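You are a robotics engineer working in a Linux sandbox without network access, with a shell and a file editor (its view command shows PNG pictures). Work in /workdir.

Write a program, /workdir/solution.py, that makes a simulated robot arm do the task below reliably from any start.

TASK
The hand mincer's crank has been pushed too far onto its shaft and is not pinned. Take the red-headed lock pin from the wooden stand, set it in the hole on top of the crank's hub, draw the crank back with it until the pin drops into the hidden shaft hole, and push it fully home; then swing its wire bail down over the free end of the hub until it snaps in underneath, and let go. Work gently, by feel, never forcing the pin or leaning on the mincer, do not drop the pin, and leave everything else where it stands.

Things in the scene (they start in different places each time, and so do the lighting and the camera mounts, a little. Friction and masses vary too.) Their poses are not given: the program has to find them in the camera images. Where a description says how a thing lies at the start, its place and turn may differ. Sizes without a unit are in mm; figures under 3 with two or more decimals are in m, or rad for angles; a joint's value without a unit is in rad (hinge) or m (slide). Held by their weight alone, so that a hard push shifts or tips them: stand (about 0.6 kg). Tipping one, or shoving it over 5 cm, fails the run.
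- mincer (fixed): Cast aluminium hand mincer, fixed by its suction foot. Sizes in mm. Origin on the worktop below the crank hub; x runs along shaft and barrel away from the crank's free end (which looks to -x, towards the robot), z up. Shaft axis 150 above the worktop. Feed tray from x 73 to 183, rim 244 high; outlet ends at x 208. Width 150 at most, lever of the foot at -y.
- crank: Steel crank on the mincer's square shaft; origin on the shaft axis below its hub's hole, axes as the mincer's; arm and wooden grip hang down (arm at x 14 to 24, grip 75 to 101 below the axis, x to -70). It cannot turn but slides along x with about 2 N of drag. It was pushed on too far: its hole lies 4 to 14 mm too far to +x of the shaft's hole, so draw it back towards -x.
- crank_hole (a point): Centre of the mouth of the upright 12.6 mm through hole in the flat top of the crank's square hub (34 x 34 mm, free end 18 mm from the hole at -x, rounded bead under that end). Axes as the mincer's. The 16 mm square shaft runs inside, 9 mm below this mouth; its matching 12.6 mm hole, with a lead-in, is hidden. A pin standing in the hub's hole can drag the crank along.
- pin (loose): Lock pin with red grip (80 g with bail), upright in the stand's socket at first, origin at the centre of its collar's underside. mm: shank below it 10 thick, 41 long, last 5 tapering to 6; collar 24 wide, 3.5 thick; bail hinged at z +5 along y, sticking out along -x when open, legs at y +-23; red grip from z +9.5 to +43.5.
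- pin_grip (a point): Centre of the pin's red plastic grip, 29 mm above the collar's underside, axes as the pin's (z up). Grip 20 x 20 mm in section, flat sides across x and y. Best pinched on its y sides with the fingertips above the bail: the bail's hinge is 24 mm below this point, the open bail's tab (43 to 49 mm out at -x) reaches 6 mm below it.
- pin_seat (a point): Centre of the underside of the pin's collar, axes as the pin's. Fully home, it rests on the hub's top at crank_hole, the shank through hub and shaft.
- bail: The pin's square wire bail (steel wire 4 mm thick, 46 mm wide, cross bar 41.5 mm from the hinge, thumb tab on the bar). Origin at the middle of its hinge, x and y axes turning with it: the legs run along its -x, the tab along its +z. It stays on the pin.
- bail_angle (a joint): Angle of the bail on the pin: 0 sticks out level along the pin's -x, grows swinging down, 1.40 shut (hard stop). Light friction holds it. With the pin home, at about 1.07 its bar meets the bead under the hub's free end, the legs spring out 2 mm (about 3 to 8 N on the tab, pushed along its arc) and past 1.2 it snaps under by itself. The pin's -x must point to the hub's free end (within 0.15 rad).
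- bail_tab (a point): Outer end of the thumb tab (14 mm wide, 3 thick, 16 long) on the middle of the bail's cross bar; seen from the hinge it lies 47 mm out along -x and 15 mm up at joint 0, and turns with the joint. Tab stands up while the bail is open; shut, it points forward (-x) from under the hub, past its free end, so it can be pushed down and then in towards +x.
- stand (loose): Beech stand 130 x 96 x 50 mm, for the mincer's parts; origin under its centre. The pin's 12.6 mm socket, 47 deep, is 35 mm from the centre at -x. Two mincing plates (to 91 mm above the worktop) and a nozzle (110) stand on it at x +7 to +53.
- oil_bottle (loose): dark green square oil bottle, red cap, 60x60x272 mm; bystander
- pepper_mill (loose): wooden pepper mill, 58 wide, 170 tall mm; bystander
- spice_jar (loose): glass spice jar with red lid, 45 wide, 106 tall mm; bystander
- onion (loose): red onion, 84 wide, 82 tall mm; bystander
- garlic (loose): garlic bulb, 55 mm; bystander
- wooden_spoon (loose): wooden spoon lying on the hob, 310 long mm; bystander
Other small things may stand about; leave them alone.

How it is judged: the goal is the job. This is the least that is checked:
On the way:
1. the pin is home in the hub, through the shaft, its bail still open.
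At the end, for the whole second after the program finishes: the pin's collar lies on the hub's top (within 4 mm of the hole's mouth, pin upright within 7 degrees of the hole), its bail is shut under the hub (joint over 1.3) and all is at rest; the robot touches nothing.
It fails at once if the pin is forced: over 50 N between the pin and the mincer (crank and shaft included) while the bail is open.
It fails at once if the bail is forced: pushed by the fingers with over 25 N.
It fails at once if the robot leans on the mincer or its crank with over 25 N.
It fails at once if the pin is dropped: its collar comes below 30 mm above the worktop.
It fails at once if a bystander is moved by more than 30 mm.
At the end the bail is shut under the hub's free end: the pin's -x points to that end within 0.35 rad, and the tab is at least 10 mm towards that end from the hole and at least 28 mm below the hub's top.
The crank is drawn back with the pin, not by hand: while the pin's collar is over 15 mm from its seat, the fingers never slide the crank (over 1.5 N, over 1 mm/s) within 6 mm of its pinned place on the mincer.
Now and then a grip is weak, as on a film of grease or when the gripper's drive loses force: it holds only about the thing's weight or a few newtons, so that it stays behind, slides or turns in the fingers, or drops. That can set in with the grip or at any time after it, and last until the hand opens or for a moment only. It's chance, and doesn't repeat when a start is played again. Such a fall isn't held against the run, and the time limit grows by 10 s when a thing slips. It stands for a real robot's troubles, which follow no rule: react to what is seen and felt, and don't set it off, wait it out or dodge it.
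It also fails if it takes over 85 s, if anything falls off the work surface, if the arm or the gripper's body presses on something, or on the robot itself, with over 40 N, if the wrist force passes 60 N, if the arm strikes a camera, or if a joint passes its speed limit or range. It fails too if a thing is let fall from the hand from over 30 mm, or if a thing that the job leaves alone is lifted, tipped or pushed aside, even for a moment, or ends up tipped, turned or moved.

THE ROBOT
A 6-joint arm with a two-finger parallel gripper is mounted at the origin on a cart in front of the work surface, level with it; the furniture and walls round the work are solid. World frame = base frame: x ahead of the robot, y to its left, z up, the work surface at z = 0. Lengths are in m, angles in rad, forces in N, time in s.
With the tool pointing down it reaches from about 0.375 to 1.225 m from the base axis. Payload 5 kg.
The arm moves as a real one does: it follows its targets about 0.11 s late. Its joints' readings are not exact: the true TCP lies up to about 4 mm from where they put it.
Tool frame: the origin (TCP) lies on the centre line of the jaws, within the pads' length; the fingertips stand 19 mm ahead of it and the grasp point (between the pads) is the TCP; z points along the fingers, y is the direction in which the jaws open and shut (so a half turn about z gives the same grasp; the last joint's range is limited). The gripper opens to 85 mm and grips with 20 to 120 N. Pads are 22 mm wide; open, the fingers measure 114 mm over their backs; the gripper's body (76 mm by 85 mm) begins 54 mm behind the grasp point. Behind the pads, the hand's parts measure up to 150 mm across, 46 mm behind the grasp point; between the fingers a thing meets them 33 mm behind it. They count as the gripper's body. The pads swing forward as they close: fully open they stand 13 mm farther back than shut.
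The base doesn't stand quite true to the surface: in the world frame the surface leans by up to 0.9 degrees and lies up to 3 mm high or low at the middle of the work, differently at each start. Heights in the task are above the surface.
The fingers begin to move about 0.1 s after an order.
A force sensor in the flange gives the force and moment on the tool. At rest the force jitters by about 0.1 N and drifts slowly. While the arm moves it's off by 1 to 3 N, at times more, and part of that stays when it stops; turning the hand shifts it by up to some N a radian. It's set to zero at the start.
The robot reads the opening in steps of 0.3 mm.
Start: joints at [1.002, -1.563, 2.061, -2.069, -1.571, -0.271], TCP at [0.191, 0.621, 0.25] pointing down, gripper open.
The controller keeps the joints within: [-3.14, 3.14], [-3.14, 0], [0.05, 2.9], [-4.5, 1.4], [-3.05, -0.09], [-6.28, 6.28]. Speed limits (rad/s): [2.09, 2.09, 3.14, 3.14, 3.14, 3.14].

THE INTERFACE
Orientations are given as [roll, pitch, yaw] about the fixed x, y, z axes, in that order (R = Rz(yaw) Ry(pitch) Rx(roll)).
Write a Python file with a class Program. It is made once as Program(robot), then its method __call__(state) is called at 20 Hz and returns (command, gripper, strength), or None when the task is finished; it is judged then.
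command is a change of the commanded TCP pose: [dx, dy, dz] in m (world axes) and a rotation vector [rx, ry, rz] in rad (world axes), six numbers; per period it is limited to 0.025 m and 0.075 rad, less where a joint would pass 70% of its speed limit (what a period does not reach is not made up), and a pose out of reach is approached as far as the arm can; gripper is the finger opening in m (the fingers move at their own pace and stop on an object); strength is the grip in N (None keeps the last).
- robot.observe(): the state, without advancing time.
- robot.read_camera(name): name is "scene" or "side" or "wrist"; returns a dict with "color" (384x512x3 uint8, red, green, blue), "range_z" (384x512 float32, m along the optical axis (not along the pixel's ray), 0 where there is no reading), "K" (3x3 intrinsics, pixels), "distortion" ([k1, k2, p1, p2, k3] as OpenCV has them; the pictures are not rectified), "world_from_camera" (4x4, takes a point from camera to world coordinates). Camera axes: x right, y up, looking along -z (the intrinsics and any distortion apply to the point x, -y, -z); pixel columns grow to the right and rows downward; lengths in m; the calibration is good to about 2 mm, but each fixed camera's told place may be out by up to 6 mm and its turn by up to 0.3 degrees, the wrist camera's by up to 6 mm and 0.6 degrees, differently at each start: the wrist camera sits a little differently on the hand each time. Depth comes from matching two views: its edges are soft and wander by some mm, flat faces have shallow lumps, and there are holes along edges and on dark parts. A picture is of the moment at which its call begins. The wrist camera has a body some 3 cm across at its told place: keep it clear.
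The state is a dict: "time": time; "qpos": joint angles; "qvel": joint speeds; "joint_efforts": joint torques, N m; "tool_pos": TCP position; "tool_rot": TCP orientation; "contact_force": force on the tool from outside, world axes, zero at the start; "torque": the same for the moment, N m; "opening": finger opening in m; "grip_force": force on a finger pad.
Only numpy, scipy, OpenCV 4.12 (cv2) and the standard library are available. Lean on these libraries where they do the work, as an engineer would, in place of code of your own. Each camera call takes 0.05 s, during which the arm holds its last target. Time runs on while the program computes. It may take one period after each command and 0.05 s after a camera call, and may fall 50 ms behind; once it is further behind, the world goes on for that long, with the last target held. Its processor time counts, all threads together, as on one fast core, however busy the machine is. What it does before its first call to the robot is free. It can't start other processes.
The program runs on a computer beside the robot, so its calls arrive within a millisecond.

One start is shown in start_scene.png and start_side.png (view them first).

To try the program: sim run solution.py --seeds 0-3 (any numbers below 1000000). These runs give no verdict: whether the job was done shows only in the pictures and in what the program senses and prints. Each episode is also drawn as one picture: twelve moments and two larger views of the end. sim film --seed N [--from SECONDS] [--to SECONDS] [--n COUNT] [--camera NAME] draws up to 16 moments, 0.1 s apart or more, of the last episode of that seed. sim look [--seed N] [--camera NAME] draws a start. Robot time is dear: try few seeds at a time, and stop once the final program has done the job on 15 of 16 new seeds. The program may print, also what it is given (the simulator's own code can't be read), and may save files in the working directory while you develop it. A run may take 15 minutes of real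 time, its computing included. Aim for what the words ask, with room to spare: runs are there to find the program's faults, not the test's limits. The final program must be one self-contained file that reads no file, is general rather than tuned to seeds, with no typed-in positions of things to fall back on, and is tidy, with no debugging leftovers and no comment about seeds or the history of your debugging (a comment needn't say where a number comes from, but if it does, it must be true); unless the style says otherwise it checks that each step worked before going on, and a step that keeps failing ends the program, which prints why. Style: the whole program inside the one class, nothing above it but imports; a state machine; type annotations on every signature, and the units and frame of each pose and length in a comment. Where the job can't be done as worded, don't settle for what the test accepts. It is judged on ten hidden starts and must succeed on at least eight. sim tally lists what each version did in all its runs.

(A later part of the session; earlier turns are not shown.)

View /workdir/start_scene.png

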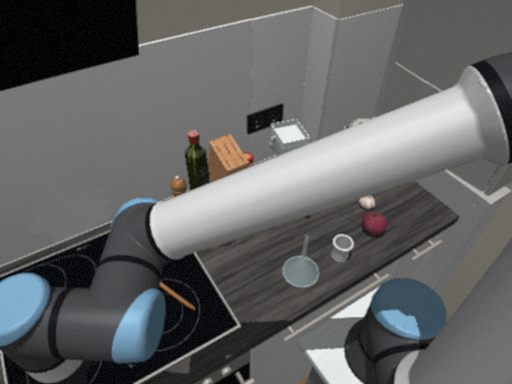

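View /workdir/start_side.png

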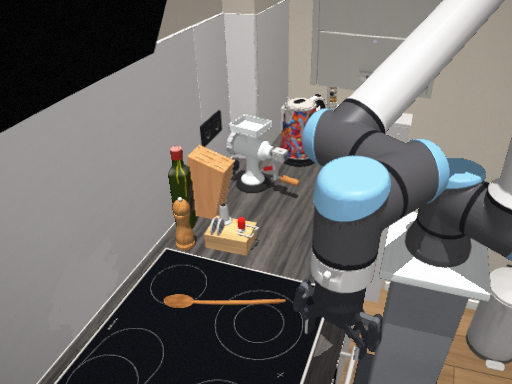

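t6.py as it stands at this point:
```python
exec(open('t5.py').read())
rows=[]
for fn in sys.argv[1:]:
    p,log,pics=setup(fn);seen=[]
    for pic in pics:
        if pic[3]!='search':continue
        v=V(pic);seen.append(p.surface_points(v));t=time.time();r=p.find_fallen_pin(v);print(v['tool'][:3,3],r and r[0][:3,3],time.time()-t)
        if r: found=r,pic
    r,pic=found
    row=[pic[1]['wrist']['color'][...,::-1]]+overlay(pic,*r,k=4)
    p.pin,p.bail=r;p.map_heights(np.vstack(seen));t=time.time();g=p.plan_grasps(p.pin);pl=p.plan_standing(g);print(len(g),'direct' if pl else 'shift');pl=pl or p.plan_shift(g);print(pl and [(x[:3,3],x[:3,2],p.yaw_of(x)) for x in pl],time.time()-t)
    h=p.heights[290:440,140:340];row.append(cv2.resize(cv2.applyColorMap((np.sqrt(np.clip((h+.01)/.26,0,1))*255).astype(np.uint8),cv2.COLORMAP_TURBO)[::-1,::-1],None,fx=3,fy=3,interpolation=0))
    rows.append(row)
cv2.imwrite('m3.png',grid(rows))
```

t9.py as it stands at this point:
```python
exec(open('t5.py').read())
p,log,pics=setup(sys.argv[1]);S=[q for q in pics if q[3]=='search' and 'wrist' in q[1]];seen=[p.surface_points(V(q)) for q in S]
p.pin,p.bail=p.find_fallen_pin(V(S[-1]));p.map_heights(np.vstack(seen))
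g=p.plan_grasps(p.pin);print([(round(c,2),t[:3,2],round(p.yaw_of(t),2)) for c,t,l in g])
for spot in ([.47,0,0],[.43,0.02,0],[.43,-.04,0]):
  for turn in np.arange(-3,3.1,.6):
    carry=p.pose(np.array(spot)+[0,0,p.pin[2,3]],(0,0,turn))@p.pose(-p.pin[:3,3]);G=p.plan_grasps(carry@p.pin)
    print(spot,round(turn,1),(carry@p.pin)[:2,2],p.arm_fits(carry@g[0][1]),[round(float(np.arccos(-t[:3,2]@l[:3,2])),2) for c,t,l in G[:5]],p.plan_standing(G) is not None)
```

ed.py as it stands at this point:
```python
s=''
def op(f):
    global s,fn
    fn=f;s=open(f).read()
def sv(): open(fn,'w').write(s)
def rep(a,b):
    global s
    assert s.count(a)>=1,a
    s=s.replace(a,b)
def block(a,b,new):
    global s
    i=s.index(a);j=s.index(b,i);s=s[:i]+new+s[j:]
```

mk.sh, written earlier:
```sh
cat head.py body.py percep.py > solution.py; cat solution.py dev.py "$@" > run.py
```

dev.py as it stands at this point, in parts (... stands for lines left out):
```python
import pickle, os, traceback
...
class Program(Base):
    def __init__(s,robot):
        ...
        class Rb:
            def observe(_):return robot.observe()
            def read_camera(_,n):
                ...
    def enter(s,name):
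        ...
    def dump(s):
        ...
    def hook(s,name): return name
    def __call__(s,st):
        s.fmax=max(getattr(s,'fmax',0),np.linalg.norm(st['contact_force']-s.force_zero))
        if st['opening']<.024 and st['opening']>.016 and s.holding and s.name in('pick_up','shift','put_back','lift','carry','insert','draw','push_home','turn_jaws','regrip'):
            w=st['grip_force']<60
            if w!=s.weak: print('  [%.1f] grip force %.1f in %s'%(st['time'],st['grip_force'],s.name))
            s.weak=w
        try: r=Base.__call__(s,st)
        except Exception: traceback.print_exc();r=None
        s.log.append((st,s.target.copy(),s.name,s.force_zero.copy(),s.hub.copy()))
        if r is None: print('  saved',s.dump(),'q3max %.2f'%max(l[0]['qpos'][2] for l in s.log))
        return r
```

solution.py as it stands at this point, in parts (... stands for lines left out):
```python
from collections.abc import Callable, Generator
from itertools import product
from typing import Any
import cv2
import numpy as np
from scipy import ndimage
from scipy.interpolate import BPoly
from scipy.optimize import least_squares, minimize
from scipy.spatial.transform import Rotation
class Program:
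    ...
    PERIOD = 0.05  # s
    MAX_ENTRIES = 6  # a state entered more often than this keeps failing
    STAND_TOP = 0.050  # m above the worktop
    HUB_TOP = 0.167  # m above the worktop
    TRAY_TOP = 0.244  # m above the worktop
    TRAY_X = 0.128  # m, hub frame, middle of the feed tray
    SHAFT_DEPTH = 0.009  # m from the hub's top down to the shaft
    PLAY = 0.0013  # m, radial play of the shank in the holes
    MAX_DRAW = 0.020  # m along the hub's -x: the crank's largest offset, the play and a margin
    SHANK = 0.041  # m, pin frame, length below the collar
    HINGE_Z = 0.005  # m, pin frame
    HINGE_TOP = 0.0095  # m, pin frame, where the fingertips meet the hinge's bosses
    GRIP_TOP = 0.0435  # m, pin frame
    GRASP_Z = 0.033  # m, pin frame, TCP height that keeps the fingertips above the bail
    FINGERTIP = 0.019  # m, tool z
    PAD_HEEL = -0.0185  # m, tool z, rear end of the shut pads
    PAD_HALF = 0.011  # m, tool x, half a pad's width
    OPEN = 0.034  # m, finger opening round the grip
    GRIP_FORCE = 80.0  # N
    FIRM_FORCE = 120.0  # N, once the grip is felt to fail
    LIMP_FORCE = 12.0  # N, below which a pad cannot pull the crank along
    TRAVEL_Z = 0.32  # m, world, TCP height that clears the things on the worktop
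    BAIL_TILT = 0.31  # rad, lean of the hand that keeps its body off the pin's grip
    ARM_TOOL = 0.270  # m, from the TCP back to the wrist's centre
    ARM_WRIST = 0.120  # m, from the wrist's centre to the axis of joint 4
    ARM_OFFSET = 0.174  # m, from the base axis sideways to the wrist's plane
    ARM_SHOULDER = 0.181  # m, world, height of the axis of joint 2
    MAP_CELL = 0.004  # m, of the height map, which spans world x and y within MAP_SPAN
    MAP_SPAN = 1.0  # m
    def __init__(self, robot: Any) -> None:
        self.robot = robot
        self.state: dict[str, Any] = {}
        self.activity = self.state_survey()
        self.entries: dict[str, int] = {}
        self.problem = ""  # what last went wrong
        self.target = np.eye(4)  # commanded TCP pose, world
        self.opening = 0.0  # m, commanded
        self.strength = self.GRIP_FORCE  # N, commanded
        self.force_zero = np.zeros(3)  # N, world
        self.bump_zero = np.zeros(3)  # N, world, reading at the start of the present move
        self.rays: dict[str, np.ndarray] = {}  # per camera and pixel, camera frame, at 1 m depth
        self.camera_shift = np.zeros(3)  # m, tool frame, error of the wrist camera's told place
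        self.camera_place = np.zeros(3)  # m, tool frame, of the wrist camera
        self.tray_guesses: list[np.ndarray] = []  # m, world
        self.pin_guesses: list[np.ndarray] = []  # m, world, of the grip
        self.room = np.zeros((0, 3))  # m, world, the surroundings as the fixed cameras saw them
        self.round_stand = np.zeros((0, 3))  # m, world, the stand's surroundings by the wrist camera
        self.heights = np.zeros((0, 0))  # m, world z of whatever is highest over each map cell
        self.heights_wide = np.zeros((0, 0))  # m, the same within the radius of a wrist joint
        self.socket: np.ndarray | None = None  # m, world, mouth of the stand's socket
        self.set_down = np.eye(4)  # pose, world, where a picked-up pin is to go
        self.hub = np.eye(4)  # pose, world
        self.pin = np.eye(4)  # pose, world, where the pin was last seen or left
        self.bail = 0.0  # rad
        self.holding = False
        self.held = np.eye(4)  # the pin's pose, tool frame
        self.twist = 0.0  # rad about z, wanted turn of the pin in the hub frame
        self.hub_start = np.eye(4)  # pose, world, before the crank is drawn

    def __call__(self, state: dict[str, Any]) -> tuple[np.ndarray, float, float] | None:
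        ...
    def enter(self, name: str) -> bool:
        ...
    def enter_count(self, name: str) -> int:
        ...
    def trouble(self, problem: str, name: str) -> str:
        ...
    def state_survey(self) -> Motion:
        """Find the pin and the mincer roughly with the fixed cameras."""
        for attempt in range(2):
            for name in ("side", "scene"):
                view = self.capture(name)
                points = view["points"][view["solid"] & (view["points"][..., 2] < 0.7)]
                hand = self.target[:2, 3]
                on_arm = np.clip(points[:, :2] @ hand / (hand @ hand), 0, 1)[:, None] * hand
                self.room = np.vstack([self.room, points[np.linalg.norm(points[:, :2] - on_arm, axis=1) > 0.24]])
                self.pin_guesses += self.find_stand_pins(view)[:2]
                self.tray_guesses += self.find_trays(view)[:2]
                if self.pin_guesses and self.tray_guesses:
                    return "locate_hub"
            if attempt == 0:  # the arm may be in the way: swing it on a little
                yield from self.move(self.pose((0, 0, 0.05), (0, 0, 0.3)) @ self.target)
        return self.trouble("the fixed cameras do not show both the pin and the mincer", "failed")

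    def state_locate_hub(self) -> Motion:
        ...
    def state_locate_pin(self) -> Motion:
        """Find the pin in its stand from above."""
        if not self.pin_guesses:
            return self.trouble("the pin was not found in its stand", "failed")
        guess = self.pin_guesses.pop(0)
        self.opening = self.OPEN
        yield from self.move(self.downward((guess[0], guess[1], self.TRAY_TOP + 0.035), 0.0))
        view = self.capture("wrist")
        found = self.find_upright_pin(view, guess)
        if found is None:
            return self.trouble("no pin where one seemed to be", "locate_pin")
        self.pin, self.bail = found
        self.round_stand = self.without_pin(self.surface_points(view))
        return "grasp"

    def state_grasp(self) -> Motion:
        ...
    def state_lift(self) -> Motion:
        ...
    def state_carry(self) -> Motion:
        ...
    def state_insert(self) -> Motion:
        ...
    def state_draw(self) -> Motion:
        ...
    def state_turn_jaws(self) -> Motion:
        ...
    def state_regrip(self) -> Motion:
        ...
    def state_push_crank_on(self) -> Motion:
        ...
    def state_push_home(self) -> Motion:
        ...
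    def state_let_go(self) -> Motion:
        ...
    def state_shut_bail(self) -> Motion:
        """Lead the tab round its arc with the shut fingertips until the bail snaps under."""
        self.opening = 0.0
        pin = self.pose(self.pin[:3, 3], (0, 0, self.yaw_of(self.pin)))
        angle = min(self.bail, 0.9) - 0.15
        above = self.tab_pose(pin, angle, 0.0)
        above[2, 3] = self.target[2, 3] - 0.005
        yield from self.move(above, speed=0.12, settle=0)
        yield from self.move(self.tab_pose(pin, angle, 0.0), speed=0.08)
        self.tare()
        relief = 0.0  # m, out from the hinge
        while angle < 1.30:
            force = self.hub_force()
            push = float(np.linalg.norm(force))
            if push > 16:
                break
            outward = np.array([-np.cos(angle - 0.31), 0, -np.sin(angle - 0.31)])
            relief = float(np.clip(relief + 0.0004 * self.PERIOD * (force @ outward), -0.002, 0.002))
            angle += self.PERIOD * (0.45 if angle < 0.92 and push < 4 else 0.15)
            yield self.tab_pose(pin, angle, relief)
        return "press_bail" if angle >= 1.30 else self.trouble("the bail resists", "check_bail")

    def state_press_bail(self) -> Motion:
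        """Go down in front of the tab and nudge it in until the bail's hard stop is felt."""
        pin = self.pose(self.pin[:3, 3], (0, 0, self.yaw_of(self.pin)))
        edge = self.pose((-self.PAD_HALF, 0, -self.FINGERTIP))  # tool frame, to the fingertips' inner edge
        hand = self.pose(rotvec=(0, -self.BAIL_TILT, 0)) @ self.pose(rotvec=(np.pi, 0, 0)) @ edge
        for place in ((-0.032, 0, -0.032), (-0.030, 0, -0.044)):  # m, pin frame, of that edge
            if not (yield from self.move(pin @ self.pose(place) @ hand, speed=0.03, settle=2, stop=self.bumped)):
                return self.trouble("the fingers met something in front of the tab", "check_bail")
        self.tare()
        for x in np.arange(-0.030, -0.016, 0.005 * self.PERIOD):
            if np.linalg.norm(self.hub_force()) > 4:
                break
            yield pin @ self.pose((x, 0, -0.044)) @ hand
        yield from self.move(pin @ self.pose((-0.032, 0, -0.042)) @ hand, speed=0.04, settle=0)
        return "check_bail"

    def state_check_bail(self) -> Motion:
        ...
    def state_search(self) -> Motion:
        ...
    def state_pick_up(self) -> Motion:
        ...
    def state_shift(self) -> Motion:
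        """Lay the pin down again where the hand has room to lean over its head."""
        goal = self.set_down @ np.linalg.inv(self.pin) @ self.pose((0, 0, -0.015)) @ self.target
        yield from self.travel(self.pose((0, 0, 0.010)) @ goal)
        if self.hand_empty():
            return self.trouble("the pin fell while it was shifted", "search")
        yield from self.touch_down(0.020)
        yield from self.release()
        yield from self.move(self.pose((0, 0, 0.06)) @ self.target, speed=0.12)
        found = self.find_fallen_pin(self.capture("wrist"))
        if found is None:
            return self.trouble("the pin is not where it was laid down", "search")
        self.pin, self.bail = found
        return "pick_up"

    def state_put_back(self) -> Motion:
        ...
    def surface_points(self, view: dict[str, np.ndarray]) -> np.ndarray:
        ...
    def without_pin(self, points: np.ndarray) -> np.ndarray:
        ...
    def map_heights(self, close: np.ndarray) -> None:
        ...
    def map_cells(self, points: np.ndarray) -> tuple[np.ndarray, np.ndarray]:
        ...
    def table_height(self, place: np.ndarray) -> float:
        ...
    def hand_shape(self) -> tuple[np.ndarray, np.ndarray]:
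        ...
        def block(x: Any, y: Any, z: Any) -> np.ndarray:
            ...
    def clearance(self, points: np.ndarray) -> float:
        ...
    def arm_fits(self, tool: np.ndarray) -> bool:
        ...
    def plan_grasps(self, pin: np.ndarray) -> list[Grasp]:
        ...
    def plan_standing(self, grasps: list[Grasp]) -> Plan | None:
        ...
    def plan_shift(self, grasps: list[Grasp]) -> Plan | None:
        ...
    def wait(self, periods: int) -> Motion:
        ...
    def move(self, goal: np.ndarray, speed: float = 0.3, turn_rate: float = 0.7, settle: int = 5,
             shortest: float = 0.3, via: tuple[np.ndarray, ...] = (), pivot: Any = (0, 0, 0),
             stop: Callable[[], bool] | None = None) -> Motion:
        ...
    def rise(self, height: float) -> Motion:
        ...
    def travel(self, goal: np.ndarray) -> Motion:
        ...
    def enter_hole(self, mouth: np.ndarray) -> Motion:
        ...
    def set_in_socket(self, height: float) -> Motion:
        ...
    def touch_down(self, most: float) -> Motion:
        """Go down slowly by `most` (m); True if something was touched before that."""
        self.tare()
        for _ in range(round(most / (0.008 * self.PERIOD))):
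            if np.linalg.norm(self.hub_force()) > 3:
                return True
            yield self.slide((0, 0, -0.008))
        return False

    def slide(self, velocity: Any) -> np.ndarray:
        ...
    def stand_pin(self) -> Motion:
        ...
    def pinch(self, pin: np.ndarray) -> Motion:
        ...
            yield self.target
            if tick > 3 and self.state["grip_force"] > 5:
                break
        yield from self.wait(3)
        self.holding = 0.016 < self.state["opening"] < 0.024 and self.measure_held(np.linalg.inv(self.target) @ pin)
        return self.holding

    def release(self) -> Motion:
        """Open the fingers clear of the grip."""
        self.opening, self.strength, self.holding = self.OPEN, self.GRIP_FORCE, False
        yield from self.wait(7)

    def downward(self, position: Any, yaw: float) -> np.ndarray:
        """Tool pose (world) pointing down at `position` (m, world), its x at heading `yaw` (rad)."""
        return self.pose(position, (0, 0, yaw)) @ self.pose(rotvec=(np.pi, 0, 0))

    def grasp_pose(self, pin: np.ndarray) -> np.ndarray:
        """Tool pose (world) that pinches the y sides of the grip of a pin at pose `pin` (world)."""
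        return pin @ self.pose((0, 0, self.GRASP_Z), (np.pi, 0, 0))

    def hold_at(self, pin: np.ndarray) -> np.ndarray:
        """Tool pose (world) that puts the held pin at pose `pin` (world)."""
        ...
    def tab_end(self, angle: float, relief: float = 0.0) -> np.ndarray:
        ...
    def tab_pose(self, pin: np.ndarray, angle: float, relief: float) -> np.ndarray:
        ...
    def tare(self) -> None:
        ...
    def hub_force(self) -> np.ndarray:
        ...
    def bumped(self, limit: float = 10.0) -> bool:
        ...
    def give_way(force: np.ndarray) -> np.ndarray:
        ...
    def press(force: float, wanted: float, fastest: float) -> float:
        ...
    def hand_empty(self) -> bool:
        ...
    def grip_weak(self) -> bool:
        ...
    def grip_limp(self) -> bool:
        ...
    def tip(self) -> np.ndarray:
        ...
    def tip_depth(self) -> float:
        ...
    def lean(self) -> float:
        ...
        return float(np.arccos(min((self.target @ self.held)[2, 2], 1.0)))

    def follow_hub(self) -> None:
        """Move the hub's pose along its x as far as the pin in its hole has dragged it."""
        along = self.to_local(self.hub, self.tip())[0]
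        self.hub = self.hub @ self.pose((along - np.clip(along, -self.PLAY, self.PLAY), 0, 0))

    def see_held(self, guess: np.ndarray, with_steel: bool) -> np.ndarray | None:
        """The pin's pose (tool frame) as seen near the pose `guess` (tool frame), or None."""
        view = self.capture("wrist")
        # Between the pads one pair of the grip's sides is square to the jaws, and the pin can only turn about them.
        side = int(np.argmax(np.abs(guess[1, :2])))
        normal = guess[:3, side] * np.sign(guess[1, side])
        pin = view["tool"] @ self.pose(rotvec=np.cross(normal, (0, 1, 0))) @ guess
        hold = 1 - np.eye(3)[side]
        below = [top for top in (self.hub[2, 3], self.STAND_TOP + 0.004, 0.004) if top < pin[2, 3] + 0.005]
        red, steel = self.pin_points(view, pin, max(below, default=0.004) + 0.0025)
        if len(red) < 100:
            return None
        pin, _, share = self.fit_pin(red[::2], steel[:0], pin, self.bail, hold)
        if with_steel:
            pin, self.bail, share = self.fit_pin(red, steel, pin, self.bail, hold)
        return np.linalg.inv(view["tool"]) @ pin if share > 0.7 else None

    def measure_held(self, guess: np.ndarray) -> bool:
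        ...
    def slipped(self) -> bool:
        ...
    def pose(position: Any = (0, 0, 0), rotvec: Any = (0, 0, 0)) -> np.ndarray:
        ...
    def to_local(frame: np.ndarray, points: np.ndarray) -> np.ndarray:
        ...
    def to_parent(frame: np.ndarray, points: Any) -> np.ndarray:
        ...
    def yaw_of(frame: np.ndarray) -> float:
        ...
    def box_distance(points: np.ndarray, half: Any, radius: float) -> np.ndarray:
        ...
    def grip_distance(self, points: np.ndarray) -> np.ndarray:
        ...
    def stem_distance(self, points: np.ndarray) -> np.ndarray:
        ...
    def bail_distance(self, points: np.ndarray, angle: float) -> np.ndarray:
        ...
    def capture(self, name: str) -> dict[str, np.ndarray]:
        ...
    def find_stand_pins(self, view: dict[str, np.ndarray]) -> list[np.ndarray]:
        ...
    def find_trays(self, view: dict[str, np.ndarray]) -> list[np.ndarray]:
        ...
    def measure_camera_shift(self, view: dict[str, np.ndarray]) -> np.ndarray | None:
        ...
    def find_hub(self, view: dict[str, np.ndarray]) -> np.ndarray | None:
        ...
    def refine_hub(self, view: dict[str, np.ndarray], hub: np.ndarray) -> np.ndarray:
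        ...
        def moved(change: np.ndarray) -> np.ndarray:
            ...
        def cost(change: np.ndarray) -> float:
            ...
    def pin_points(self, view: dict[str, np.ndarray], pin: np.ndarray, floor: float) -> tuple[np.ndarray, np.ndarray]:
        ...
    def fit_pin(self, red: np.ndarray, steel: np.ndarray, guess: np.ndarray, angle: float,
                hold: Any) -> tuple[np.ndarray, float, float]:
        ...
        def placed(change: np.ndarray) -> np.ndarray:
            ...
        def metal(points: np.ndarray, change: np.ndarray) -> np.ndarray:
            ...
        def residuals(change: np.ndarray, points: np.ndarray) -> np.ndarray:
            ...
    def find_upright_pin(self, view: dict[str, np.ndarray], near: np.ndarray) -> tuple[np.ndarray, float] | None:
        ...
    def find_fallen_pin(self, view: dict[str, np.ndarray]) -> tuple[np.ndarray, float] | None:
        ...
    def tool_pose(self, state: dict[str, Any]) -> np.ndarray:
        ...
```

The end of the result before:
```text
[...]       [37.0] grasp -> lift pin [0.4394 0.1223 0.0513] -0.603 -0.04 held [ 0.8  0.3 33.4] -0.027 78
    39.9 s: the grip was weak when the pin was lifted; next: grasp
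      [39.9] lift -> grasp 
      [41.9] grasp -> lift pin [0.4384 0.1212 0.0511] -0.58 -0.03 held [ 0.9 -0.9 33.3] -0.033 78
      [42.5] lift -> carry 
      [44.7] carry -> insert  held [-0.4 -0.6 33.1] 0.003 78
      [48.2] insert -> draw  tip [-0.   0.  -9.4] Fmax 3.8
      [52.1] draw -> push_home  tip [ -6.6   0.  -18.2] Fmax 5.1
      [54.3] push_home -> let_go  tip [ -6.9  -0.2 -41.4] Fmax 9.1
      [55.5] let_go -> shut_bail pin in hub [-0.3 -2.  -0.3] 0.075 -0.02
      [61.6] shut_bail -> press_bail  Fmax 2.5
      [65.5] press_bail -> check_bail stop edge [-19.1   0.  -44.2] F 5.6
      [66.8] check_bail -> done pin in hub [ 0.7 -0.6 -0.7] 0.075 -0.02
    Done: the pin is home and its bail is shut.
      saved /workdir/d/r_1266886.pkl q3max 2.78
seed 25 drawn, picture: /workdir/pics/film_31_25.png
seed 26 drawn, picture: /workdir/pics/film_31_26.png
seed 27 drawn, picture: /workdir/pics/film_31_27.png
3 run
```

```bash
cd /workdir; sim film --seed 25 --from 21.5 --to 26.3 --n 12 --camera side; OMP_NUM_THREADS=1 python3 t6.py d/r_1309763.pkl;  OMP_NUM_THREADS=1 python3 t9.py d/r_1309763.pkl | head -3; cat > t10.py <<'E'
exec(open('t5.py').read())
rows=[]
for fn in sys.argv[1:]:
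    p,log,pics=load(fn);row=[]
    for pic in [q for q in pics if q[3] in('let_go','check_bail')]:
        v=V(pic);r=p.find_upright_pin(v,p.to_parent(p.hub,(0,0,.04))) if pic[3]=='let_go' else (p.pin,1.4);row+=overlay(pic,*r,k=3,r=75);print(p.yaw_of(r[0])-p.yaw_of(p.hub),r[1])
    rows.append(row)
cv2.imwrite('m.png',grid(rows))
E
OMP_NUM_THREADS=1 python3 t10.py d/r_1266886.pkl d/r_1746728.pkl; ls -t pics | head -1
```

View /workdir/pics/part_3_25.png

View /workdir/m3.png

View /workdir/m.png

```text
picture: /workdir/pics/part_3_25.png
[0.3991 0.0987 0.29  ] [ 0.3876 -0.0146  0.0095] 0.5850780010223389
[ 0.36   -0.0146  0.29  ] None 0.5807492733001709
0 shift
None 0.010545969009399414
0.07479947038010713 -0.018780472940932012
0.07479947038010713 1.4
-0.004140508021084764 0.020849268730849215
-0.004140508021084764 1.4
part_3_25.png
Traceback (most recent call last):
  File "/workdir/t9.py", line 3, in <module>
    p.pin,p.bail=p.find_fallen_pin(V(S[-1]));p.map_heights(np.vstack(seen))
    ^^^^^^^^^^^^
TypeError: cannot unpack non-iterable NoneType object
```

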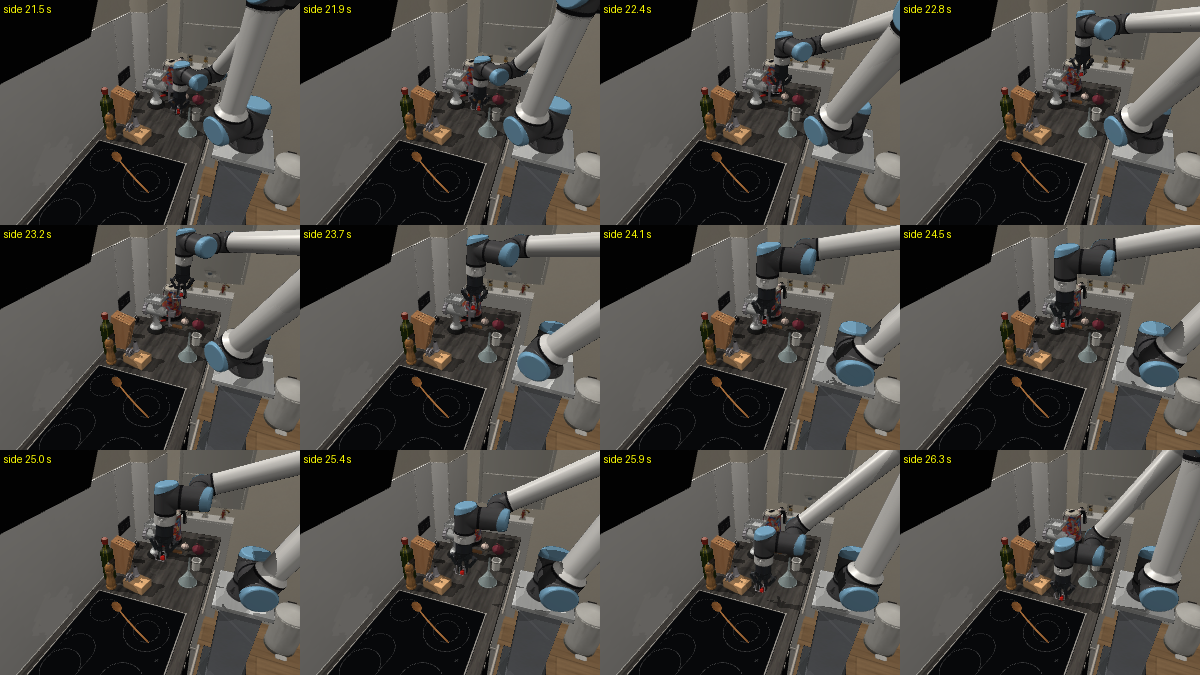

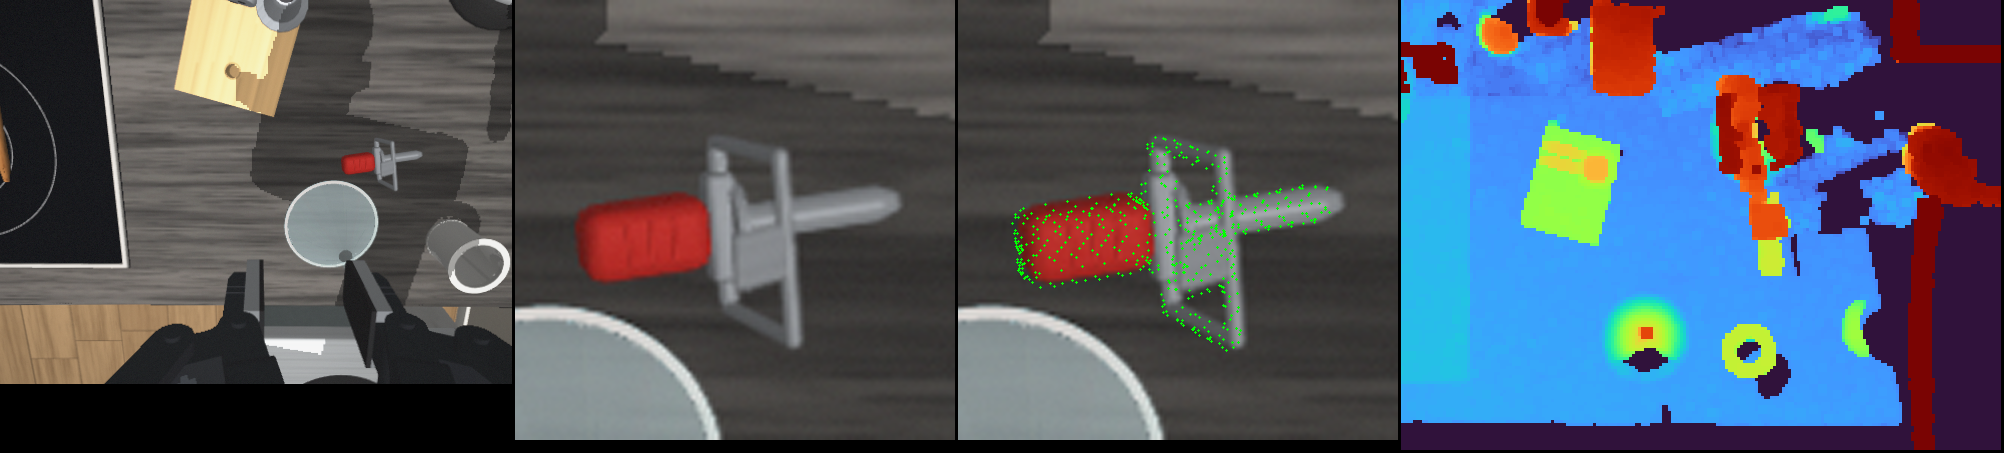

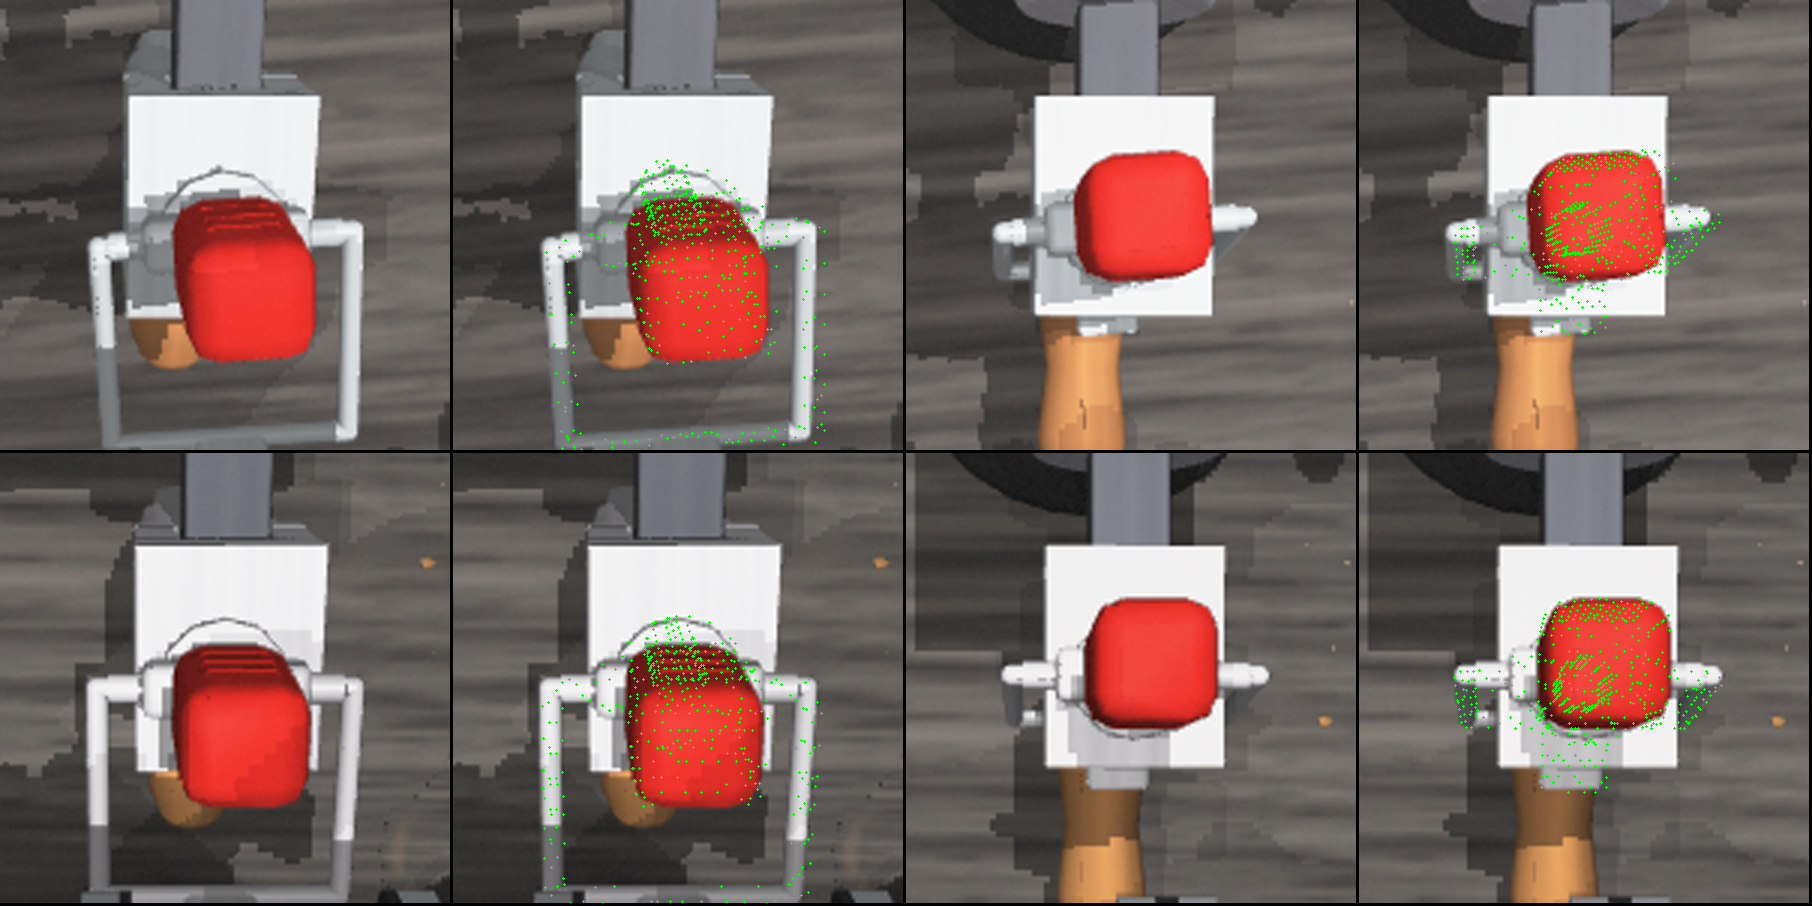

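```bash
cd /workdir; ls -t d | head -6; cat > t11.py <<'E'
exec(open('t5.py').read())
import glob
p,log,pics=load('d/r_1266886.pkl')
for l in [l for l in log if l[2]=='push_home'][-2:]+[l for l in log if l[2]=='let_go'][:6]: print(l[2],p.yaw_of(p.tool_pose(l[0]))-p.yaw_of(l[4]),(l[0]['contact_force']-l[3]).round(1),l[0]['opening'])
fn=[f for f in glob.glob('d/r_172*') if abs(int(f[4:-4])-1720761)<2500][0];print(fn)
p,log,pics=setup(fn);S=[q for q in pics if q[3]=='search'];seen=[p.surface_points(V(q)) for q in S]
q=[q for q in pics if q[3]=='pick_up'][0];V(q);p.bail=.18;p.map_heights(np.vstack(seen));pl=p.plan_shift(p.plan_grasps(p.pin));print(p.pin[:3,3],[x[:3,3] for x in pl],p.table_height(p.pin[:3,3]),p.table_height(pl[2][:3,3]))
r,c=p.map_cells(pl[2][:3,3]);print((p.heights[r-15:r+16:2,c-15:c+16:2]*1e3).round().astype(int))
E
OMP_NUM_THREADS=1 python3 t11.py;  sim film --seed 25 --from 25.9 --to 26.4 --n 6 --camera wrist
```

View /workdir/pics/film_31_25.png

```text
r_1266886.pkl
r_1746728.pkl
r_1721093.pkl
r_1789969.pkl
r_1309763.pkl
r_1789260.pkl
push_home 1.4039638407972732e-05 [-1.6  0.7  7.8] 0.018768
push_home 1.3335801058445007e-05 [-1.7  0.8  8.6] 0.018768
let_go 6.835400295474026e-06 [-2.1  0.7  8.8] 0.018768
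let_go 1.6276543207544014e-06 [-1.2  0.6  7.8] 0.018768
let_go 3.0143734718601767e-06 [-1.2  0.4  8. ] 0.018768
let_go -1.2779894745448828e-05 [ 0.1 -0.3  0.1] 0.024752
let_go -2.2684885469512195e-05 [-0.  -0.3  0.2] 0.032096
let_go 7.770614432897616e-06 [-0.1 -0.3  0.4] 0.034
d/r_1721093.pkl
[ 0.4186 -0.1328  0.0266] [array([ 0.4076, -0.1039,  0.0259]), array([ 0.4186, -0.1328,  0.0266]), array([0.3955, 0.2058, 0.0282])] 0.0049564092158821405 0.00651865673143015
[[8 8 9 9 7 7 7 7 8 8 7 7 7 8 8 7]
 [9 8 9 8 7 7 7 7 8 8 7 7 8 8 8 8]
 [8 8 8 8 7 7 7 7 7 7 7 7 7 8 8 8]
 [8 8 9 8 7 7 7 7 7 7 7 7 7 7 7 8]
 [9 8 9 7 7 7 7 7 7 7 7 7 7 7 7 8]
 [9 8 7 7 6 7 7 7 7 7 7 6 7 7 6 7]
 [8 8 7 6 7 7 7 8 7 7 8 8 7 8 8 7]
 [8 8 7 7 7 6 6 8 7 7 8 7 7 7 8 8]
 [8 8 7 7 7 7 6 6 7 7 7 7 7 7 8 8]
 [8 8 6 6 7 7 6 6 6 6 7 7 7 7 8 8]
 [8 8 6 6 6 6 7 7 7 7 6 6 7 7 8 8]
 [8 7 6 6 6 6 6 6 7 7 6 6 7 7 7 7]
 [8 7 6 5 6 6 6 6 7 7 7 7 7 7 7 7]
 [7 6 7 7 6 6 6 6 6 6 6 7 7 6 7 7]
 [8 6 6 6 5 6 6 6 6 6 6 6 7 7 7 7]
 [8 6 5 6 6 6 6 6 6 6 6 6 6 7 6 6]]
picture: /workdir/pics/part_4_25.png
```

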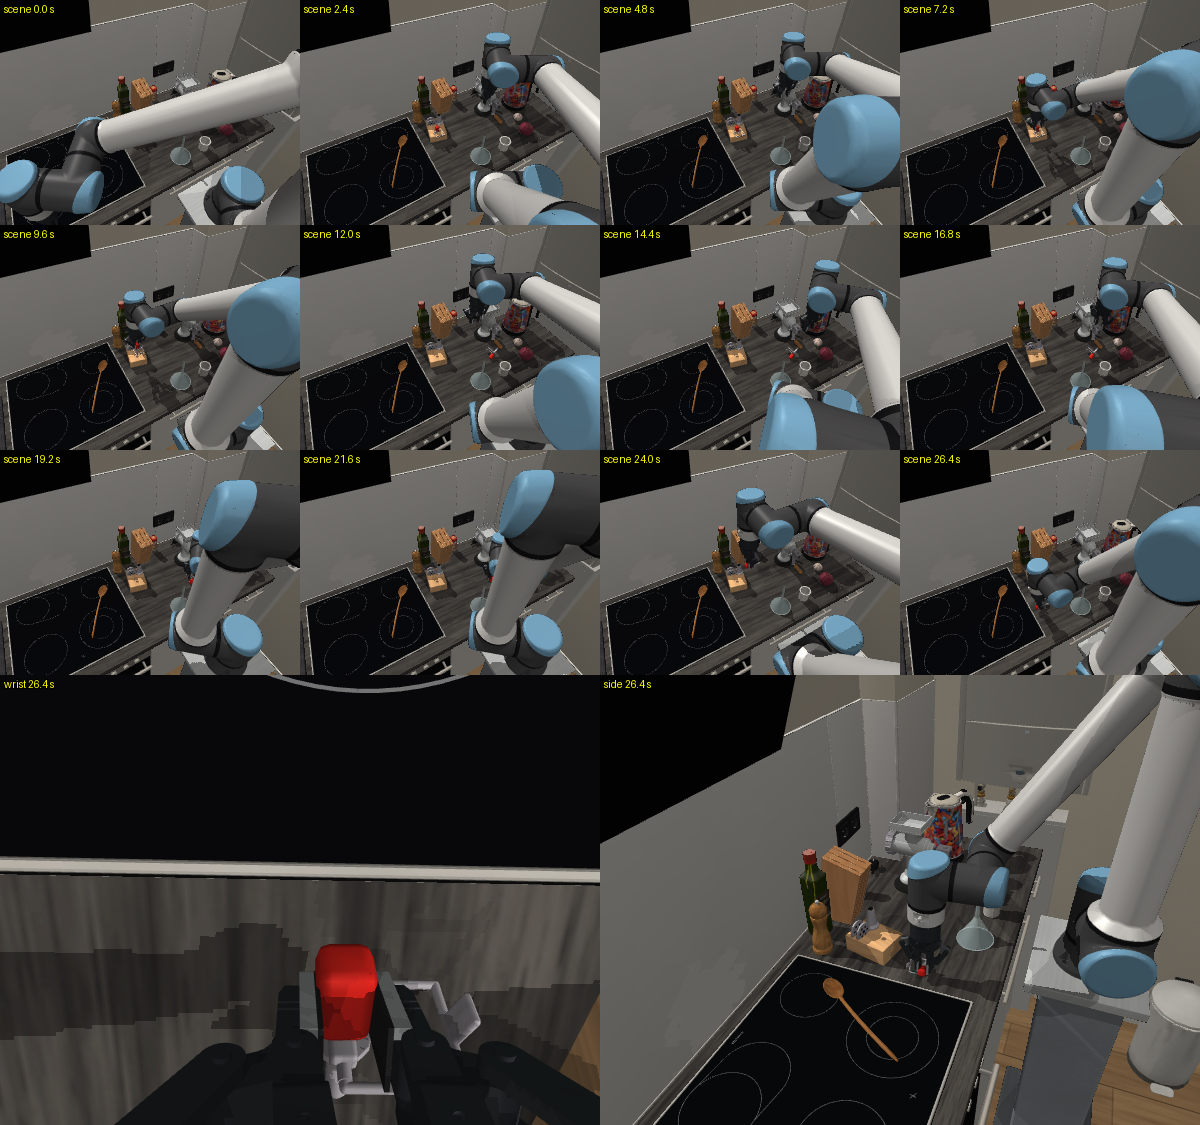

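```bash
cd /workdir; cat > t12.py <<'E'
exec(open('t5.py').read())
p,log,pics=setup('d/r_1721093.pkl')
for l in [l for l in log if l[2]=='pick_up'][-60::3]: print(round(l[0]['time'],2),l[0]['tool_pos'],l[1][:3,3],(l[0]['contact_force']-l[3]).round(1),l[0]['opening'])
E
python3 t12.py
```

View /workdir/pics/part_4_25.png

```text
18.36 [ 0.4077 -0.1039  0.098 ] [ 0.4076 -0.1039  0.0779] [ 0.3 -2.   0.1] 0.034
18.51 [ 0.4076 -0.1039  0.0792] [ 0.4076 -0.1039  0.0709] [ 0.4 -0.2 -0.4] 0.034
18.66 [ 0.4075 -0.1038  0.0717] [ 0.4076 -0.1039  0.0709] [ 1.1 -1.3 -0.3] 0.034
18.81 [ 0.4076 -0.1038  0.0709] [ 0.4077 -0.1039  0.0703] [ 0.7 -1.2  0.1] 0.034
19.01 [ 0.4078 -0.104   0.0697] [ 0.408  -0.1044  0.0622] [ 1.2 -0.6  0.6] 0.034
19.16 [ 0.4081 -0.1045  0.062 ] [ 0.4085 -0.1052  0.0493] [ 1.3 -1.2  0.8] 0.034
19.31 [ 0.4086 -0.1053  0.0497] [ 0.4089 -0.106   0.0374] [ 0.8 -1.5  0.9] 0.034
19.46 [ 0.4089 -0.1059  0.0382] [ 0.4092 -0.1063  0.0322] [ 0.3 -1.6  0.3] 0.034
19.61 [ 0.409  -0.1062  0.0328] [ 0.4092 -0.1063  0.0322] [ 0.  -1.1  0.3] 0.034
19.76 [ 0.4091 -0.1063  0.0322] [ 0.4092 -0.1063  0.0318] [0. 0. 0.] 0.034
19.91 [ 0.4092 -0.1063  0.0317] [ 0.4092 -0.1063  0.0306] [ 0.   0.5 -0.3] 0.034
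20.06 [ 0.4092 -0.1063  0.0306] [ 0.4092 -0.1063  0.0294] [ 0.3  0.4 -0.3] 0.034
20.21 [ 0.4092 -0.1063  0.0294] [ 0.4092 -0.1063  0.0282] [-0.  -0.  -0.5] 0.034
20.36 [ 0.4092 -0.1063  0.0282] [ 0.4092 -0.1063  0.027 ] [-0.1  0.4 -0.3] 0.034
20.51 [ 0.4092 -0.1063  0.027 ] [ 0.4092 -0.1063  0.0262] [0.  0.3 0.1] 0.034
20.66 [ 0.4091 -0.1063  0.0263] [ 0.4092 -0.1063  0.0262] [-0.1  0.2 -0.5] 0.028016
20.81 [ 0.4093 -0.1064  0.0263] [ 0.4092 -0.1063  0.0262] [-0.4  0.5  2.9] 0.018224
21.01 [ 0.4093 -0.1064  0.0263] [ 0.4092 -0.1063  0.0285] [0.  0.1 2.3] 0.018224
21.16 [ 0.409  -0.1062  0.0289] [ 0.4092 -0.1063  0.0364] [-0.2 -0.2 -2. ] 0.018224
21.31 [ 0.4091 -0.1063  0.036 ] [ 0.4092 -0.1063  0.0412] [-0.  -0.1 -3.9] 0.018224
```

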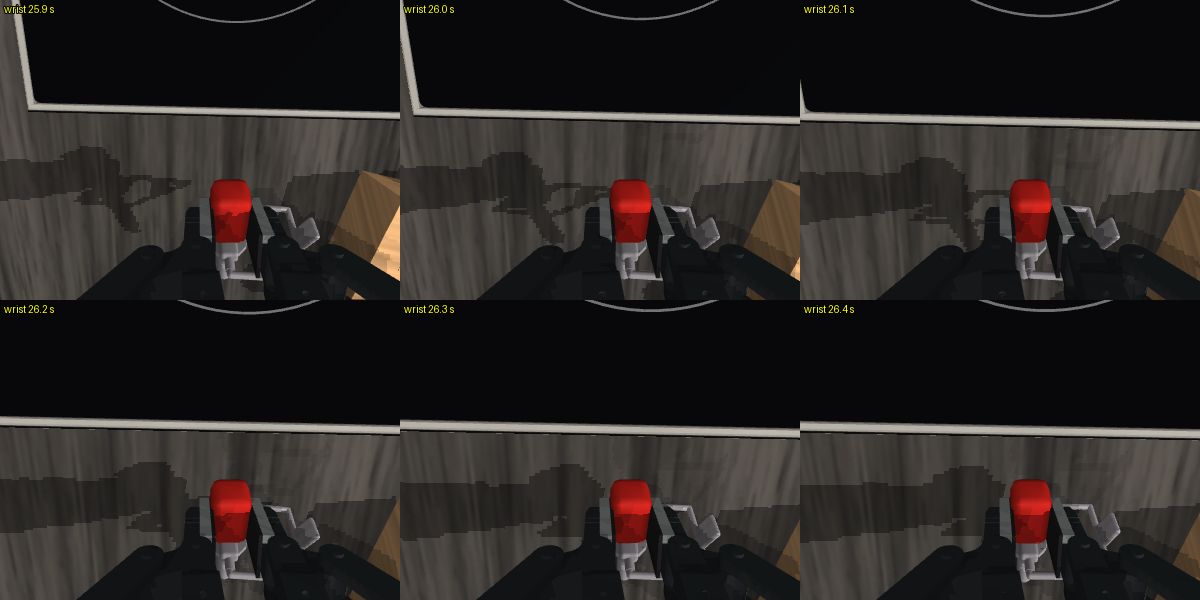

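```bash
cd /workdir; python3 - <<'E'
from ed import *
op('body.py')
rep("self.travel(self.pose((0, 0, 0.010)) @ goal)","self.travel(self.pose((0, 0, 0.030)) @ goal)")
rep("self.touch_down(0.020)","self.touch_down(0.040)")
rep("(0.008 * self.PERIOD)","(0.010 * self.PERIOD)");rep("self.slide((0, 0, -0.008))","self.slide((0, 0, -0.010))")
block('''    def release(self)''','''    def downward(''','''    def release(self) -> Motion:
        """Open the fingers clear of the grip, easing off first so that the pads do not flick the pin."""
        if self.holding and not self.hand_empty():
            self.holding = False
            for self.opening in np.arange(self.state["opening"], 0.0212, 0.0004):
                yield self.target
        self.opening, self.strength, self.holding = self.OPEN, self.GRIP_FORCE, False
        yield from self.wait(6)

''')
rep('''            for self.opening in np.arange(self.state["opening"], 0.0212, 0.0004):
''','''            for opening in np.arange(self.state["opening"], 0.0212, 0.0004):
                self.opening = float(opening)
''')
block('''    def see_held(''','''        view = self.capture''','''    def see_held(self, guess: np.ndarray, with_steel: bool) -> tuple[np.ndarray, np.ndarray] | None:
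        """The pin's pose (tool frame) near the pose `guess` (tool frame): by its grip alone, and
        (`with_steel`) by all its parts. None if it is not in the hand."""
''')
i=s.index("        pin, _, share = self.fit_pin(red[::2]")
s=s[:i]+'''        by_grip, _, share = self.fit_pin(red[::2], steel[:0], pin, self.bail, hold)
        by_all = by_grip
        if with_steel:
            by_all, self.bail, share = self.fit_pin(red, steel, by_grip, self.bail, hold)
        to_tool = np.linalg.inv(view["tool"])
        return (to_tool @ by_grip, to_tool @ by_all) if share > 0.7 else None

    def measure_held(self, guess: np.ndarray) -> bool:
        """Measure the pin's pose in the hand, from the pose `guess` (tool frame); False if it is not there."""
        seen = self.see_held(guess, True)
        if seen is not None:
            self.held_by_grip, self.held = seen
        return seen is not None

    def slipped(self) -> bool:
        """Has the pin slid or turned in the fingers? If so, its new pose there is taken over."""
        seen = self.see_held(self.held_by_grip, False)
        if seen is None:
            return True
        change = seen[0] @ np.linalg.inv(self.held_by_grip)  # tool frame
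        moved = bool(np.hypot(change[0, 3], change[2, 3]) > 0.0012 or abs(change[0, 2]) > 0.05)
        if moved:
            self.held_by_grip, self.held, self.strength = seen[0], change @ self.held, self.FIRM_FORCE
        return moved

'''
rep('''        self.twist = 0.0  # rad about''','''        self.held_by_grip = np.eye(4)  # the same from the red grip alone, to tell slips by
        self.twist = 0.0  # rad about''')
sv()
op('dev.py')
rep("    def hook(","""    def touch_down(s,most):
        z=s.target[2,3];r=yield from Base.touch_down(s,most);print('   touch',r,'from',s.target[:2,3].round(3),round(z,4),'to',round(s.target[2,3],4),s.state['tool_pos'].round(4),'set',s.set_down[:3,3].round(4),s.entries.get('catch_up'));return r
    def slipped(s):
        a=s.held_by_grip;seen=s.see_held;out=[]
        s.see_held=lambda *x:(out.append(seen(*x)),out[-1])[1];r=Base.slipped(s);del s.see_held
        if out[0] is not None:
            c=out[0][0]@np.linalg.inv(a);s.sl=np.maximum(getattr(s,'sl',0),[np.hypot(c[0,3],c[2,3])*1e3,abs(c[0,2])])
        if r: print('   slip seen %.1f'%s.state['time'],s.name,out[0] and (c[:3,3].round(4),c[0,2].round(3)))
        return r
    def hook(""")
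rep("'q3max %.2f'","getattr(s,'sl',np.zeros(2)).round(3),s.entries.get('catch_up'),'q3max %.2f'")
sv()
E
sh mk.sh exp3.py; sim run run.py --seeds 25,28-30 | grep -v -e '-> locate_hub' -e 'locate_pin -> grasp'
```

```text
seed 25: stopped at 19.53 s: the force at the wrist passed 60 N (19.53 s, 1.33 s of it while the program computed)
  peaks (forces smoothed over 0.04 s; joint_speed as a share of its limit): {'wrist_N': 61.31, 'joint_speed': 0.59}
  printed:
      [4.1] locate_hub -> locate_pin hub [ 0.476  -0.1716  0.1694] -0.066 cam [ 2.1  4.1 -0.6]
      [8.2] grasp -> lift pin [0.5354 0.1758 0.0498] 0.024 -0.02 held [-0.1 -0.3 33.3] 0.003 78
      [8.8] lift -> carry 
      TEST DROP at [0.535 0.174 0.179]
      [9.7] grip force 0.0 in carry
    10.1 s: the pin fell on the way; next: search
      [10.1] carry -> search  held [ -9.    6.6 105.9] -0.958 0
      [13.5] search -> pick_up pin [0.38  0.13  0.014] zaxis [ 0.97  0.25 -0.06] xaxis [-0.07  0.02 -1.  ] 0.02
    19.4 s: the grip on the fallen pin was weak; next: search
      [19.4] pick_up -> search tool [0.411 0.136 0.038] [-0.5  -0.13 -0.86] held [-21.5   0.1  29. ] [ 0.89 -0.   -0.45] setyaw -0.6 0.02
seed 28: ran (67.87 s, 2.47 s of it while the program computed)
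  peaks (forces smoothed over 0.04 s; joint_speed as a share of its limit): {'wrist_N': 7.79, 'joint_speed': 0.52}
  printed:
      [4.3] locate_hub -> locate_pin hub [ 0.5294 -0.1571  0.1695] 0.048 cam [-2.7  3.1 -3.5]
      [8.7] grasp -> lift pin [0.5649 0.1641 0.0528] -0.126 -0.09 held [ 1.3 -0.1 33.2] -0.067 78
      [9.4] lift -> carry 
      TEST DROP at [0.564 0.156 0.212]
      [10.5] grip force 0.0 in carry
    10.7 s: the pin fell on the way; next: search
      [10.7] carry -> search  held [ 1.3 -0.1 33.2] -0.067 0
      [14.4] search -> pick_up pin [0.421 0.053 0.014] zaxis [ 0.76  0.65 -0.05] xaxis [-0.03 -0.04 -1.  ] 0.22
      [22.1] grip force 78.6 in pick_up
      [22.6] pick_up -> put_back tool [0.444 0.073 0.043] [-0.53 -0.45 -0.72] held [14.5 -0.3 32.5] [-0.76 -0.   -0.65] setyaw 1.2 -0.15
      [37.7] put_back -> locate_pin tool [0.565 0.164 0.279] [-0. -0. -1.] held [15.5 -1.  33.7] [-0.75  0.   -0.66] setyaw 1.2 -0.14
      [41.6] grasp -> lift pin [0.5643 0.1656 0.0532] 1.167 -0.07 held [ 0.3 -0.1 33.5] -0.047 78
      [42.2] lift -> carry 
      [44.8] carry -> insert  held [-0.2 -1.  33.6] -0.024 78
      [48.3] insert -> draw  tip [-0.   0.  -9.4] Fmax 2.4
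      [52.0] draw -> push_home  tip [ -5.6   0.6 -18.2] Fmax 4.8
      [54.3] push_home -> let_go  tip [ -5.9   0.3 -41.3] Fmax 9.1
      [55.4] let_go -> shut_bail pin in hub [-1.7 -0.9 -0.1] 0.008 0.09
      [61.5] shut_bail -> press_bail  Fmax 4.2
      [65.2] press_bail -> check_bail stop edge [-19.9  -0.  -44.1] F 4.5
      [66.5] check_bail -> done pin in hub [-0.5 -1.2 -0.2] 0.008 0.09
    Done: the pin is home and its bail is shut.
      saved /workdir/d/r_1576759.pkl q3max 2.57
seed 29: ran (16.76 s, 2.36 s of it while the program computed)
  peaks (forces smoothed over 0.04 s; joint_speed as a share of its limit): {'wrist_N': 4.25, 'joint_speed': 0.56}
  printed:
      [4.8] locate_hub -> locate_pin hub [ 0.4652 -0.0962  0.17  ] -0.051 cam [2.6 0.3 2. ]
      [8.8] grasp -> lift pin [0.4608 0.1952 0.0483] 0.268 -0.01 held [ 0.   0.4 33. ] -0.002 78
      [9.4] lift -> carry 
      [10.2] grip force 33.3 in carry
      TEST DROP at [0.464 0.03  0.273]
    11.5 s: the pin fell on the way; next: search
      [11.5] carry -> search  held [ 0.   0.4 33. ] -0.002 0
      [15.2] search -> pick_up pin [0.449 0.126 0.013] zaxis [ 0.94  0.35 -0.04] xaxis [-0.04 -0.02 -1.  ] -0.0
    15.2 s: the fallen pin lies where the hand cannot get at it; next: failed
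      [15.2] pick_up -> failed tool [0.399 0.126 0.29 ] [-0. -0. -1.] held [ 0.   0.4 33. ] [-0.  0. -1.] setyaw 0.0 -0.0
    Giving up: the fallen pin lies where the hand cannot get at it.
      saved /workdir/d/r_966954.pkl q3max 2.48
seed 30: ran (49.77 s, 3.67 s of it while the program computed)
  peaks (forces smoothed over 0.04 s; joint_speed as a share of its limit): {'wrist_N': 11.06, 'joint_speed': 0.7}
  printed:
      [5.3] locate_hub -> locate_pin hub [ 0.5066 -0.1735  0.1666] -0.106 cam [ 3.7  0.3 -4. ]
      [9.4] grasp -> lift pin [0.4603 0.1164 0.0468] -0.01 -0.07 held [-0.4 -0.1 33.1] -0.024 78
      [10.1] lift -> carry 
      TEST DROP at [0.472 0.047 0.261]
      [11.7] grip force 0.0 in carry
    11.8 s: the pin fell on the way; next: search
      [11.8] carry -> search  held [-0.4 -0.1 33.1] -0.024 0
      [15.4] search -> pick_up pin [ 0.459 -0.128  0.022] zaxis [-0.87  0.33 -0.36] xaxis [-0.38 -0.92  0.08] 0.26
      [23.3] grip force 79.7 in pick_up
      [23.8] pick_up -> shift tool [ 0.43  -0.118  0.038] [ 0.12 -0.05 -0.99] held [-31.6  -1.2   3.6] [0.97 0.   0.23] setyaw 3.14 0.26
      [32.1] shift -> pick_up pin [0.35  0.265 0.019] zaxis [-0.03  0.97 -0.24] xaxis [-1.   -0.02  0.04] 0.26
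      [38.5] grip force 31.8 in pick_up
    39.6 s: the grip on the fallen pin was weak; next: search
      [39.6] pick_up -> search tool [0.349 0.296 0.029] [ 0.02 -0.74 -0.67] held [-16.6   0.9  29.3] [ 0.83  0.   -0.56] setyaw 1.0 0.23
    48.4 s: the fallen pin is nowhere to be seen; next: failed
      [48.4] search -> failed pin [0.35  0.265 0.019] zaxis [-0.03  0.97 -0.24] xaxis [-1.   -0.02  0.04] 0.23
    Giving up: the fallen pin is nowhere to be seen.
      saved /workdir/d/r_1740027.pkl q3max 2.69
seed 25 drawn, picture: /workdir/pics/film_35_25.png
seed 28 drawn, picture: /workdir/pics/film_35_28.png
seed 29 drawn, picture: /workdir/pics/film_35_29.png
seed 30 drawn, picture: /workdir/pics/film_35_30.png
4 run
Traceback (most recent call last):
  File "<stdin>", line 24, in <module>
ValueError: substring not found
```

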